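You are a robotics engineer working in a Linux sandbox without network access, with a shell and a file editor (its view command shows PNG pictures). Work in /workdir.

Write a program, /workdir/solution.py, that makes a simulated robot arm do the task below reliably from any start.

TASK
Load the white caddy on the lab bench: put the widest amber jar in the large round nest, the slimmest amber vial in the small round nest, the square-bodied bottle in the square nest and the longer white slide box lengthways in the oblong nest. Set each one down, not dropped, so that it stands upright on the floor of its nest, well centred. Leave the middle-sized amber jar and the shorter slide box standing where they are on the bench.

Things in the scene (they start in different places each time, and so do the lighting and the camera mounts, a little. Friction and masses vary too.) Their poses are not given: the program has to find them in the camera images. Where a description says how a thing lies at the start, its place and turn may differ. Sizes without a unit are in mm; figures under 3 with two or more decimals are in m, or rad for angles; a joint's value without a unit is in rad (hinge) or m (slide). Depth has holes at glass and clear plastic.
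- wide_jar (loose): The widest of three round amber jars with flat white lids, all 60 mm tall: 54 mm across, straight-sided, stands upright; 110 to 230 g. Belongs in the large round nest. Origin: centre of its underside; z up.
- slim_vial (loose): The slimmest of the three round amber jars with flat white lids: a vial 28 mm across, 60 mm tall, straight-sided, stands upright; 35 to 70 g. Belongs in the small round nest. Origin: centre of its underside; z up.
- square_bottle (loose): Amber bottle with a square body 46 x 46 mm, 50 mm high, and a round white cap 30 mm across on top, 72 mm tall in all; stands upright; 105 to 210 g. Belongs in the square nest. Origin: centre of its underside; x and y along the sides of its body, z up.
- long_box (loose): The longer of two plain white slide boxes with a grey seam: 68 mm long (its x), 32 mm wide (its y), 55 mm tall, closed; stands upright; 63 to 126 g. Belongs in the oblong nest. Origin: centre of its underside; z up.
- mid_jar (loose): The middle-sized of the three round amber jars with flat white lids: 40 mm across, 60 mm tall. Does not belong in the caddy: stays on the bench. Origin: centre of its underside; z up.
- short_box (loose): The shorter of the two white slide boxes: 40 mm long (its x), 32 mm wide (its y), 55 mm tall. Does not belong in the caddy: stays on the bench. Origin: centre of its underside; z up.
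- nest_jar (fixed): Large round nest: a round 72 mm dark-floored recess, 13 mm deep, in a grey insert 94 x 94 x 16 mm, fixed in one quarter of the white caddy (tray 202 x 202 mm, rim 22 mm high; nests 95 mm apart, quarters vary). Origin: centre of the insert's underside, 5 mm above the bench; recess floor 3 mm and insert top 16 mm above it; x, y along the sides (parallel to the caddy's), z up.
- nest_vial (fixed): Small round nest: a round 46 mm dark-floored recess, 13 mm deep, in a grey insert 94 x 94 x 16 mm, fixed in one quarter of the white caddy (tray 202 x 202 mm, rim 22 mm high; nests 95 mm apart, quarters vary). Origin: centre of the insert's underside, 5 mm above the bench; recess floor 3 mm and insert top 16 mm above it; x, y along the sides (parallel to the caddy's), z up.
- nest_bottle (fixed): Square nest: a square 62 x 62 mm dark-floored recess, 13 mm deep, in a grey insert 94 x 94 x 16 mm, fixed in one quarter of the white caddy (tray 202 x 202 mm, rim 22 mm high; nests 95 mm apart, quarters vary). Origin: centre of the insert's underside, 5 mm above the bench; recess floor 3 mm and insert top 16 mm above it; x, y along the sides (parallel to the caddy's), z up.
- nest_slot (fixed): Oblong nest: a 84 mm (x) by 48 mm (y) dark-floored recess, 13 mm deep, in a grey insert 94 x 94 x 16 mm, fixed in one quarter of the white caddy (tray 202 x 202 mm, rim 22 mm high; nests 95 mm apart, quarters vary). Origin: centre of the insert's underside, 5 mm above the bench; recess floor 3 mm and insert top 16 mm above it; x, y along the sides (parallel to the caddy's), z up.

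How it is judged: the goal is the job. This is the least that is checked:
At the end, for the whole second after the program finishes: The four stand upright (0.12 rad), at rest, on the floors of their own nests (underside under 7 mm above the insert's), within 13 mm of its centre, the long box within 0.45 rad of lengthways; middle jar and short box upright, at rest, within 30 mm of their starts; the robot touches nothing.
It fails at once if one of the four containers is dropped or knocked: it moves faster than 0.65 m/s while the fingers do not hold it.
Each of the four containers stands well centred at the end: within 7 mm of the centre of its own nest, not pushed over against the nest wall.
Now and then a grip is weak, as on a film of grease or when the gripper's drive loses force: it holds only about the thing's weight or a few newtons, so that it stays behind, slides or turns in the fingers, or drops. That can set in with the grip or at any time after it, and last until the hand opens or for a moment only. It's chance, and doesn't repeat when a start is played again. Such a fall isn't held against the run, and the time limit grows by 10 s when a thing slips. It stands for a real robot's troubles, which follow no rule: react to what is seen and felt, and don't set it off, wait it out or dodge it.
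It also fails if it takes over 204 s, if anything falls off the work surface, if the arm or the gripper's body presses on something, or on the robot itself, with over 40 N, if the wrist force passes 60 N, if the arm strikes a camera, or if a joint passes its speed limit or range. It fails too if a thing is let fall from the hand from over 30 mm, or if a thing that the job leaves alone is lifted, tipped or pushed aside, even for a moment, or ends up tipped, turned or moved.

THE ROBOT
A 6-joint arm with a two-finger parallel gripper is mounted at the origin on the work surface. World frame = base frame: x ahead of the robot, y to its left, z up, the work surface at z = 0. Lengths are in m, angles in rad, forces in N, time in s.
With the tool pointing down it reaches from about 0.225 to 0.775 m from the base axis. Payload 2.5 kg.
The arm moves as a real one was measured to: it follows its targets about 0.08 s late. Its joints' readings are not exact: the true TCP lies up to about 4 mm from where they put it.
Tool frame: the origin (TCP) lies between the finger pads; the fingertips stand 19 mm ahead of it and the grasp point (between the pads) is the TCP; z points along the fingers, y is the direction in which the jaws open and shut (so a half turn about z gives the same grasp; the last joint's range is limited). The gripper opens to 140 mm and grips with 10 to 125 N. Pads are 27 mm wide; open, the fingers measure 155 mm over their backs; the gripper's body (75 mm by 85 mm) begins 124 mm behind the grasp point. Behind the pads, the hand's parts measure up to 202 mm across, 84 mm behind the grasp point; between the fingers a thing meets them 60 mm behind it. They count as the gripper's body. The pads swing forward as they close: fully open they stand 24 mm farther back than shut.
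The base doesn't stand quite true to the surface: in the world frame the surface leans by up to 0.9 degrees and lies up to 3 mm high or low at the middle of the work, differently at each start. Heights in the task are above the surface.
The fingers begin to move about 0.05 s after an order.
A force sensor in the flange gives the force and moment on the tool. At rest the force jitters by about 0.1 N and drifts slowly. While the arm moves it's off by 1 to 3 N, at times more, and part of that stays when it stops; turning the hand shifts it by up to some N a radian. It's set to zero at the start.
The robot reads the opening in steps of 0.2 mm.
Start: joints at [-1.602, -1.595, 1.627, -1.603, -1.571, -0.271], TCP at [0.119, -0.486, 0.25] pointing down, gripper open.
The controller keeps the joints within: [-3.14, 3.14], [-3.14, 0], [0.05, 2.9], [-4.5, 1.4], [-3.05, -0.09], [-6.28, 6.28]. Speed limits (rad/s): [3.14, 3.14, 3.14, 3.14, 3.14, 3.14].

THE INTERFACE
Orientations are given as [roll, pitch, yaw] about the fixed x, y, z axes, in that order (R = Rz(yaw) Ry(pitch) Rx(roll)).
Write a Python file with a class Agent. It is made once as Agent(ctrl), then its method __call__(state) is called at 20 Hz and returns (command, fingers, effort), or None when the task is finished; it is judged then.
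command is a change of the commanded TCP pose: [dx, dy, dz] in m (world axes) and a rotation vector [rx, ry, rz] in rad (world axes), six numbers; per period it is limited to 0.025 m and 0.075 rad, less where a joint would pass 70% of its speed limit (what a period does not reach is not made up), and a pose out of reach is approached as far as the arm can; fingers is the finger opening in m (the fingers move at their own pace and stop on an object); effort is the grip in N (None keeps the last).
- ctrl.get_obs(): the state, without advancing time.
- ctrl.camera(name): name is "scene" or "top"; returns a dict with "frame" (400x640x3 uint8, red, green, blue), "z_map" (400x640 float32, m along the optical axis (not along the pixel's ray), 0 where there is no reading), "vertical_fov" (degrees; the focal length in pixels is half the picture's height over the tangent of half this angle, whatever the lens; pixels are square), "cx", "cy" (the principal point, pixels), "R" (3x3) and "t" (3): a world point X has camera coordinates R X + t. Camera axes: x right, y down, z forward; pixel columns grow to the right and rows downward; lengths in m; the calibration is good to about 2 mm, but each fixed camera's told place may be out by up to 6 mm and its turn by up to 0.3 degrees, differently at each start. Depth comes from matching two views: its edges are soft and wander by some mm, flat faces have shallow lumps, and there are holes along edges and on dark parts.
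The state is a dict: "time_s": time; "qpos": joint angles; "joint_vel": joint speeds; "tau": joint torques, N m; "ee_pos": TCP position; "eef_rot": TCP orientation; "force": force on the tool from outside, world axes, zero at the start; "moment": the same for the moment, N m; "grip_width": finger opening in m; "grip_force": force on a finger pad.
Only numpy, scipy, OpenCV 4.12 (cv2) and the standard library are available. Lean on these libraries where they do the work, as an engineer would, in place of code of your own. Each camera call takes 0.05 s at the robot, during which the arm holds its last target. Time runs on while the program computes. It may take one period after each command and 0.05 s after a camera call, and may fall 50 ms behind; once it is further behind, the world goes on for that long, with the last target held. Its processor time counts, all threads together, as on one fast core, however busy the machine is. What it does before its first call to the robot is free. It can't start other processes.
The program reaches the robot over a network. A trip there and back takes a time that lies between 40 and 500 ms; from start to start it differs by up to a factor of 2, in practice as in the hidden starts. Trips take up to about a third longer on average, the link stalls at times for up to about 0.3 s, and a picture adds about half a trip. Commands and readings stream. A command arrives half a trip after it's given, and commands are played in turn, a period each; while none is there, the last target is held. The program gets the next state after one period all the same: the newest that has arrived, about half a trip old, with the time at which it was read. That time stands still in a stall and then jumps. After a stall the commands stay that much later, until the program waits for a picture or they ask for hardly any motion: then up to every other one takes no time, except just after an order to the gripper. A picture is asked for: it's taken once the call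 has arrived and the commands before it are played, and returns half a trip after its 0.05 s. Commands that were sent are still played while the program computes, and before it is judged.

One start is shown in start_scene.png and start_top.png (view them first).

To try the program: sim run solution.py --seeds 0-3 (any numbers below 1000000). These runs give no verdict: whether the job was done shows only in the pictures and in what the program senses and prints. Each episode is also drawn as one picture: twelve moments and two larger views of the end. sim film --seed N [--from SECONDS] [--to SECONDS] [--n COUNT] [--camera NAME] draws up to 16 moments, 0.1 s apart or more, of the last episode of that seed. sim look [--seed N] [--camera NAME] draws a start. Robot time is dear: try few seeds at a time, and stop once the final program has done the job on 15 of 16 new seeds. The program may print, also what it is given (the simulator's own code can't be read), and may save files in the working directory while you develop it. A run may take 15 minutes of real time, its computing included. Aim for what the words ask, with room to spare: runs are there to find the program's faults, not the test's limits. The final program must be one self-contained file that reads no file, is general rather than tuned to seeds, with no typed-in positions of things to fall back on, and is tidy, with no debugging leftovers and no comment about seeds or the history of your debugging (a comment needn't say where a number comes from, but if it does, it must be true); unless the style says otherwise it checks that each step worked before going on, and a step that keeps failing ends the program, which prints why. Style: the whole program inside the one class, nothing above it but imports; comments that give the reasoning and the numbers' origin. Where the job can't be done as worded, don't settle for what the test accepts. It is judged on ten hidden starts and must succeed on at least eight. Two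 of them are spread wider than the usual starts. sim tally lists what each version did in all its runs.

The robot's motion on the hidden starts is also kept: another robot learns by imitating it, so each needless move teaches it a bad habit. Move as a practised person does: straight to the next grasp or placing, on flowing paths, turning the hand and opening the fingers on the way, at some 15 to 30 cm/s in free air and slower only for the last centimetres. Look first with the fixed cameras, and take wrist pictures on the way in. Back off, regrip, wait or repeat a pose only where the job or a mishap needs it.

View /workdir/start_scene.png

View /workdir/start_top.png

```bash
cd /workdir; ls -la; sim --help; sim run --help; sim look --help; sim film --help; nproc; python3 -V
```

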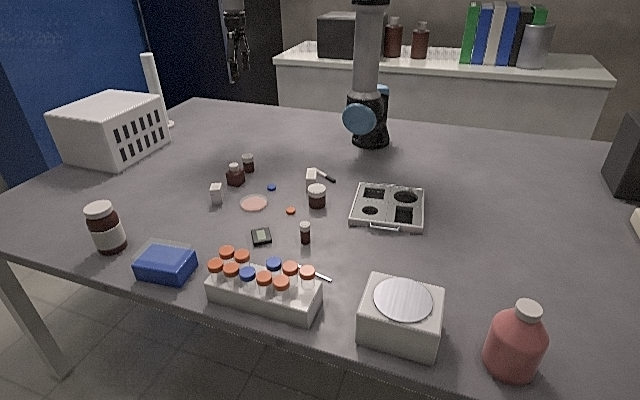

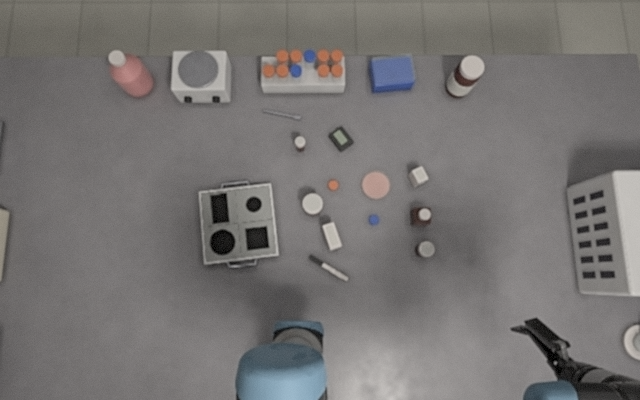

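```text
total 732
drwxr-xr-x  3 agent agent   4096 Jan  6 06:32 .
drwxr-xr-x 23 root  root    4096 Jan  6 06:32 ..
drwxr-xr-x  2 agent agent   4096 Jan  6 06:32 pics
-rw-r--r--  1 agent agent 406640 Jan  1  1970 start_scene.png
-rw-r--r--  1 agent agent 324492 Jan  1  1970 start_top.png
usage: sim [-h] {run,look,film,tally} ...

positional arguments:
  {run,look,film,tally}

options:
  -h, --help            show this help message and exit
usage: sim run [-h] [--seeds SEEDS] [--film] program

positional arguments:
  program

options:
  -h, --help     show this help message and exit
  --seeds SEEDS
  --film
usage: sim look [-h] [--seed SEED] [--camera CAMERA]

options:
  -h, --help       show this help message and exit
  --seed SEED
  --camera CAMERA
usage: sim film [-h] [--seed SEED] [--from START] [--to STOP] [--n N]
                [--camera CAMERA]

options:
  -h, --help       show this help message and exit
  --seed SEED
  --from START
  --to STOP
  --n N
  --camera CAMERA
4
Python 3.13.15
```

```bash
cd /workdir; mkdir -p data; cat > cap.py <<'E'
import numpy as np, pickle, time, os
class Agent:
    def __init__(s, ctrl):
        s.c=ctrl
    def __call__(s, st):
        d={'st':st}
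        for k in range(3):
            for n in ('top','scene'):
                d[n+str(k)]=s.c.camera(n)
                print(n, s.c.get_obs()['time_s'])
        i=len(os.listdir('/workdir/data'))
        pickle.dump(d,open('/workdir/data/c%d.pkl'%i,'wb'))
        print(i,st)
        for n in ('top0','scene0'): print({k:v for k,v in d[n].items() if k not in('frame','z_map')})
        return None
E
sim run cap.py --seeds 0-5; ls data pics
```

```text
seed 0: ran (3.97 s)
  peaks (forces smoothed over 0.04 s; joint_speed as a share of its limit): {'wrist_N': 0.02, 'joint_speed': 0.0}
  printed:
    top 0.2667
    scene 0.7167
    top 1.1833
    scene 1.5833
    top 2.0917
    scene 2.5167
    1 {'time_s': 0.0, 'qpos': array([-1.6023  , -1.5945  ,  1.6272  , -1.6035  , -1.5708  , -0.271308]), 'joint_vel': array([ 0.00112845, -0.00049077, -0.00261865, -0.00068887, -0.00198049,
            0.00016375]), 'tau': array([-7.40087675e-02, -2.22230182e+01, -2.37251473e+01, -2.71542376e+00,
            4.13070373e-03,  2.11948176e-02]), 'ee_pos': array([ 0.11875892, -0.48570024,  0.25019886]), 'eef_rot': array([ 3.14158813e+00, -2.55445470e-06, -1.33099200e+00]), 'force': array([0., 0., 0.]), 'moment': array([-4.76335004e-05, -6.70218568e-04,  4.05422182e-04]), 'grip_force': 0.0, 'grip_width': 0.14007}
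    {'vertical_fov': 51.102189628833926, 'cx': 315.5277225758285, 'cy': 202.3615742755873, 'R': array([[-0.00729204, -0.99995164, -0.00659844],
           [-0.98196021,  0.00840735, -0.18890067],
           [ 0.18894701,  0.00510194, -0.98197403]]), 't': array([-0.04888432,  0.51625313,  1.08457118])}
    {'vertical_fov': 55.43817683645134, 'cx': 317.5202767022491, 'cy': 196.8967216591383, 'R': array([[-0.37445292,  0.92711102,  0.01581688],
           [ 0.50423398,  0.2179122 , -0.83562094],
           [-0.77816007, -0.3049253 , -0.54907874]]), 't': array([ 0.22195084, -0.2173316 ,  1.52661871])}
seed 1: ran (4.46 s)
  peaks (forces smoothed over 0.04 s; joint_speed as a share of its limit): {'wrist_N': 0.02, 'joint_speed': 0.0}
  printed:
    top 0.35
    scene 0.9
    top 1.4083
    scene 1.9667
    top 2.475
    scene 2.9667
    2 {'time_s': 0.0, 'qpos': array([-1.6023  , -1.5945  ,  1.6272  , -1.6035  , -1.5708  , -0.271296]), 'joint_vel': array([ 0.00024618,  0.00016826, -0.00135574, -0.00011296,  0.0028756 ,
            0.00213352]), 'tau': array([  0.36274802, -22.70369741, -23.67417778,  -2.68906545,
             0.08537699,   0.04937983]), 'ee_pos': array([ 0.11875892, -0.48570024,  0.25019886]), 'eef_rot': array([ 3.14158813e+00, -2.55450898e-06, -1.33100400e+00]), 'force': array([0., 0., 0.]), 'moment': array([0.00776821, 0.00517851, 0.00292715]), 'grip_force': 0.0, 'grip_width': 0.14007}
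    {'vertical_fov': 51.102189628833926, 'cx': 315.5277225758285, 'cy': 202.3615742755873, 'R': array([[-4.21391232e-02, -9.99081160e-01, -7.81853928e-03],
           [-9.81815999e-01,  4.28581575e-02, -1.84933833e-01],
           [ 1.85098996e-01, -1.16582601e-04, -9.82719873e-01]]), 't': array([-0.01564183,  0.51353764,  1.10753461])}
    {'vertical_fov': 55.43817683645134, 'cx': 317.5202767022491, 'cy': 196.8967216591383, 'R': array([[-0.34608909,  0.93813135,  0.01148508],
           [ 0.48541052,  0.18952332, -0.85349724],
           [-0.80286921, -0.2898111 , -0.52097079]]), 't': array([ 0.20088586, -0.21991131,  1.51268466])}
seed 2: ran (4.17 s)
  peaks (forces smoothed over 0.04 s; joint_speed as a share of its limit): {'wrist_N': 0.02, 'joint_speed': 0.0}
  printed:
    top 0.3333
    scene 0.7917
    top 1.2917
    scene 1.775
    top 2.2667
    scene 2.7333
    0 {'time_s': 0.0, 'qpos': array([-1.6023  , -1.5945  ,  1.6272  , -1.6035  , -1.5708  , -0.271296]), 'joint_vel': array([-0.000764  , -0.00101553,  0.00038079,  0.00203423,  0.00073512,
           -0.00141267]), 'tau': array([-1.73774370e-01, -2.22461194e+01, -2.37322443e+01, -2.72055209e+00,
            3.44863044e-03, -3.82677552e-02]), 'ee_pos': array([ 0.11875892, -0.48570024,  0.25019886]), 'eef_rot': array([ 3.14158813e+00, -2.55450898e-06, -1.33100400e+00]), 'force': array([0., 0., 0.]), 'moment': array([-0.00011925,  0.00112855,  0.00085103]), 'grip_force': 0.0, 'grip_width': 0.14007}
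    {'vertical_fov': 51.102189628833926, 'cx': 315.5277225758285, 'cy': 202.3615742755873, 'R': array([[ 0.01429876, -0.99974356,  0.01756035],
           [-0.98062358, -0.0174526 , -0.19512252],
           [ 0.19537896, -0.01443009, -0.98062166]]), 't': array([-0.05883755,  0.51710746,  1.10440457])}
    {'vertical_fov': 55.43817683645134, 'cx': 317.5202767022491, 'cy': 196.8967216591383, 'R': array([[-0.37502971,  0.92694354, -0.01133104],
           [ 0.50740453,  0.19502924, -0.83934751],
           [-0.77581787, -0.32052967, -0.54347711]]), 't': array([ 0.24230047, -0.23395215,  1.53196213])}
seed 3: ran (5.28 s, 0.06 s of it while the program computed)
  peaks (forces smoothed over 0.04 s; joint_speed as a share of its limit): {'wrist_N': 0.02, 'joint_speed': 0.0}
  printed:
    top 0.5083
    scene 1.1833
    top 1.8333
    scene 2.4833
    top 3.0917
    scene 3.7833
    3 {'time_s': 0.0, 'qpos': array([-1.6023  , -1.5945  ,  1.6272  , -1.6035  , -1.570788, -0.271296]), 'joint_vel': array([-0.00124325,  0.00123005,  0.00051941,  0.0008714 ,  0.00025298,
           -0.00121971]), 'tau': array([-4.07279687e-01, -2.25685011e+01, -2.37285899e+01, -2.65011057e+00,
            4.80831056e-03, -7.60796978e-03]), 'ee_pos': array([ 0.11876282, -0.48570036,  0.25019886]), 'eef_rot': array([-3.14158562e+00, -5.77027209e-06, -1.33100400e+00]), 'force': array([0., 0., 0.]), 'moment': array([-0.00611548,  0.00095785,  0.00466199]), 'grip_force': 0.0, 'grip_width': 0.14007}
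    {'vertical_fov': 51.102189628833926, 'cx': 315.5277225758285, 'cy': 202.3615742755873, 'R': array([[ 0.02324633, -0.99967561, -0.01040563],
           [-0.98383616, -0.02102695, -0.17783214],
           [ 0.17755565,  0.01437138, -0.98400582]]), 't': array([-0.0378853 ,  0.49515725,  1.11149849])}
    {'vertical_fov': 55.43817683645134, 'cx': 317.5202767022491, 'cy': 196.8967216591383, 'R': array([[-0.36832569,  0.92965816, -0.00847933],
           [ 0.51802307,  0.19764743, -0.83221847],
           [-0.77200277, -0.31091993, -0.554383  ]]), 't': array([ 0.23791783, -0.24065068,  1.52483442])}
seed 4: ran (4.51 s)
  peaks (forces smoothed over 0.04 s; joint_speed as a share of its limit): {'wrist_N': 0.03, 'joint_speed': 0.0}
  printed:
    top 0.3917
    scene 0.9083
    top 1.4083
    scene 1.9667
    top 2.5417
    scene 3.0
    5 {'time_s': 0.0, 'qpos': array([-1.6023  , -1.5945  ,  1.6272  , -1.6035  , -1.5708  , -0.271296]), 'joint_vel': array([ 0.00034107,  0.00067604, -0.001231  , -0.00047109, -0.00103897,
            0.00049337]), 'tau': array([ 2.90912885e-01, -2.28650686e+01, -2.37111052e+01, -2.67415545e+00,
           -2.26022352e-02, -2.89690213e-02]), 'ee_pos': array([ 0.11875892, -0.48570024,  0.25019886]), 'eef_rot': array([ 3.14158813e+00, -2.55450898e-06, -1.33100400e+00]), 'force': array([0., 0., 0.]), 'moment': array([ 0.00108484, -0.00202901,  0.00949477]), 'grip_force': 0.0, 'grip_width': 0.14007}
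    {'vertical_fov': 51.102189628833926, 'cx': 315.5277225758285, 'cy': 202.3615742755873, 'R': array([[ 0.09417357, -0.99554179,  0.00528061],
           [-0.97730519, -0.09345684, -0.19010623],
           [ 0.18975221,  0.01274221, -0.98174932]]), 't': array([-0.08232005,  0.51017376,  1.11186566])}
    {'vertical_fov': 55.43817683645134, 'cx': 317.5202767022491, 'cy': 196.8967216591383, 'R': array([[-0.35795731,  0.93371445, -0.00662504],
           [ 0.48342788,  0.17925178, -0.85683504],
           [-0.79885171, -0.30991309, -0.51554808]]), 't': array([ 0.19794382, -0.19838865,  1.54645547])}
seed 5: ran (4.43 s)
  peaks (forces smoothed over 0.04 s; joint_speed as a share of its limit): {'wrist_N': 0.02, 'joint_speed': 0.0}
  printed:
    top 0.45
    scene 0.975
    top 1.4583
    scene 1.9333
    top 2.4833
    scene 2.975
    4 {'time_s': 0.0, 'qpos': array([-1.6023  , -1.5945  ,  1.6272  , -1.6035  , -1.5708  , -0.271308]), 'joint_vel': array([ 5.60118342e-04,  2.23890713e-03, -1.27724444e-03, -1.67728003e-03,
            5.26212002e-04, -1.19688844e-05]), 'tau': array([ -0.14892863, -22.280815  , -23.80338506,  -2.67956377,
            -0.05235747,   0.0247149 ]), 'ee_pos': array([ 0.11875892, -0.48570024,  0.25019886]), 'eef_rot': array([ 3.14158813e+00, -2.55445470e-06, -1.33099200e+00]), 'force': array([0., 0., 0.]), 'moment': array([-0.00913768, -0.00321382, -0.00077957]), 'grip_force': 0.0, 'grip_width': 0.14007}
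    {'vertical_fov': 51.102189628833926, 'cx': 315.5277225758285, 'cy': 202.3615742755873, 'R': array([[-0.01601778, -0.99986521,  0.00360513],
           [-0.98262677,  0.01507466, -0.1849794 ],
           [ 0.18490012, -0.00650545, -0.98273579]]), 't': array([-0.04123848,  0.50625748,  1.09612329])}
    {'vertical_fov': 55.43817683645134, 'cx': 317.5202767022491, 'cy': 196.8967216591383, 'R': array([[-0.38500983,  0.92238342,  0.03124516],
           [ 0.48767269,  0.23206754, -0.84161749],
           [-0.78354501, -0.30879359, -0.53916949]]), 't': array([ 0.24463732, -0.20820945,  1.52034189])}
6 run
data:
c0.pkl
c1.pkl
c2.pkl
c3.pkl
c4.pkl
c5.pkl

pics:
```

```bash
cd /workdir; cat > v.py <<'E'
import pickle,numpy as np,cv2,sys
def pts(c):
    z=c['z_map'];f=200/np.tan(np.radians(c['vertical_fov'])/2)
    v,u=np.mgrid[:400,:640]
    P=np.stack([(u-c['cx'])/f*z,(v-c['cy'])/f*z,z],-1)
    return (P-c['t'])@c['R']
if __name__=='__main__':
  rows=[]
  for i in range(6):
    d=pickle.load(open(f'data/c{i}.pkl','rb'))
    rows.append(cv2.resize(d['top0']['frame'][80:320,140:500,::-1],None,fx=2,fy=2,interpolation=cv2.INTER_CUBIC))
  cv2.imwrite('a.png',np.vstack([np.hstack(rows[k:k+2]) for k in (0,2,4)]))
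  d=pickle.load(open('data/c1.pkl','rb'))
  o=[]
  for n,sl in (('top0',np.s_[100:300,170:470]),('scene0',np.s_[110:310,170:470])):
    c=d[n];P=pts(c)
    h=cv2.applyColorMap(np.clip((P[...,2]+.01)/.09*255,0,255).astype('u1'),cv2.COLORMAP_TURBO);h[c['z_map']==0]=0
    o.append(np.hstack([cv2.resize(x[sl],None,fx=3,fy=3,interpolation=cv2.INTER_NEAREST) for x in (c['frame'][...,::-1],h)]))
  cv2.imwrite('b.png',np.vstack(o))
E
python3 v.py
```

View /workdir/a.png

View /workdir/b.png

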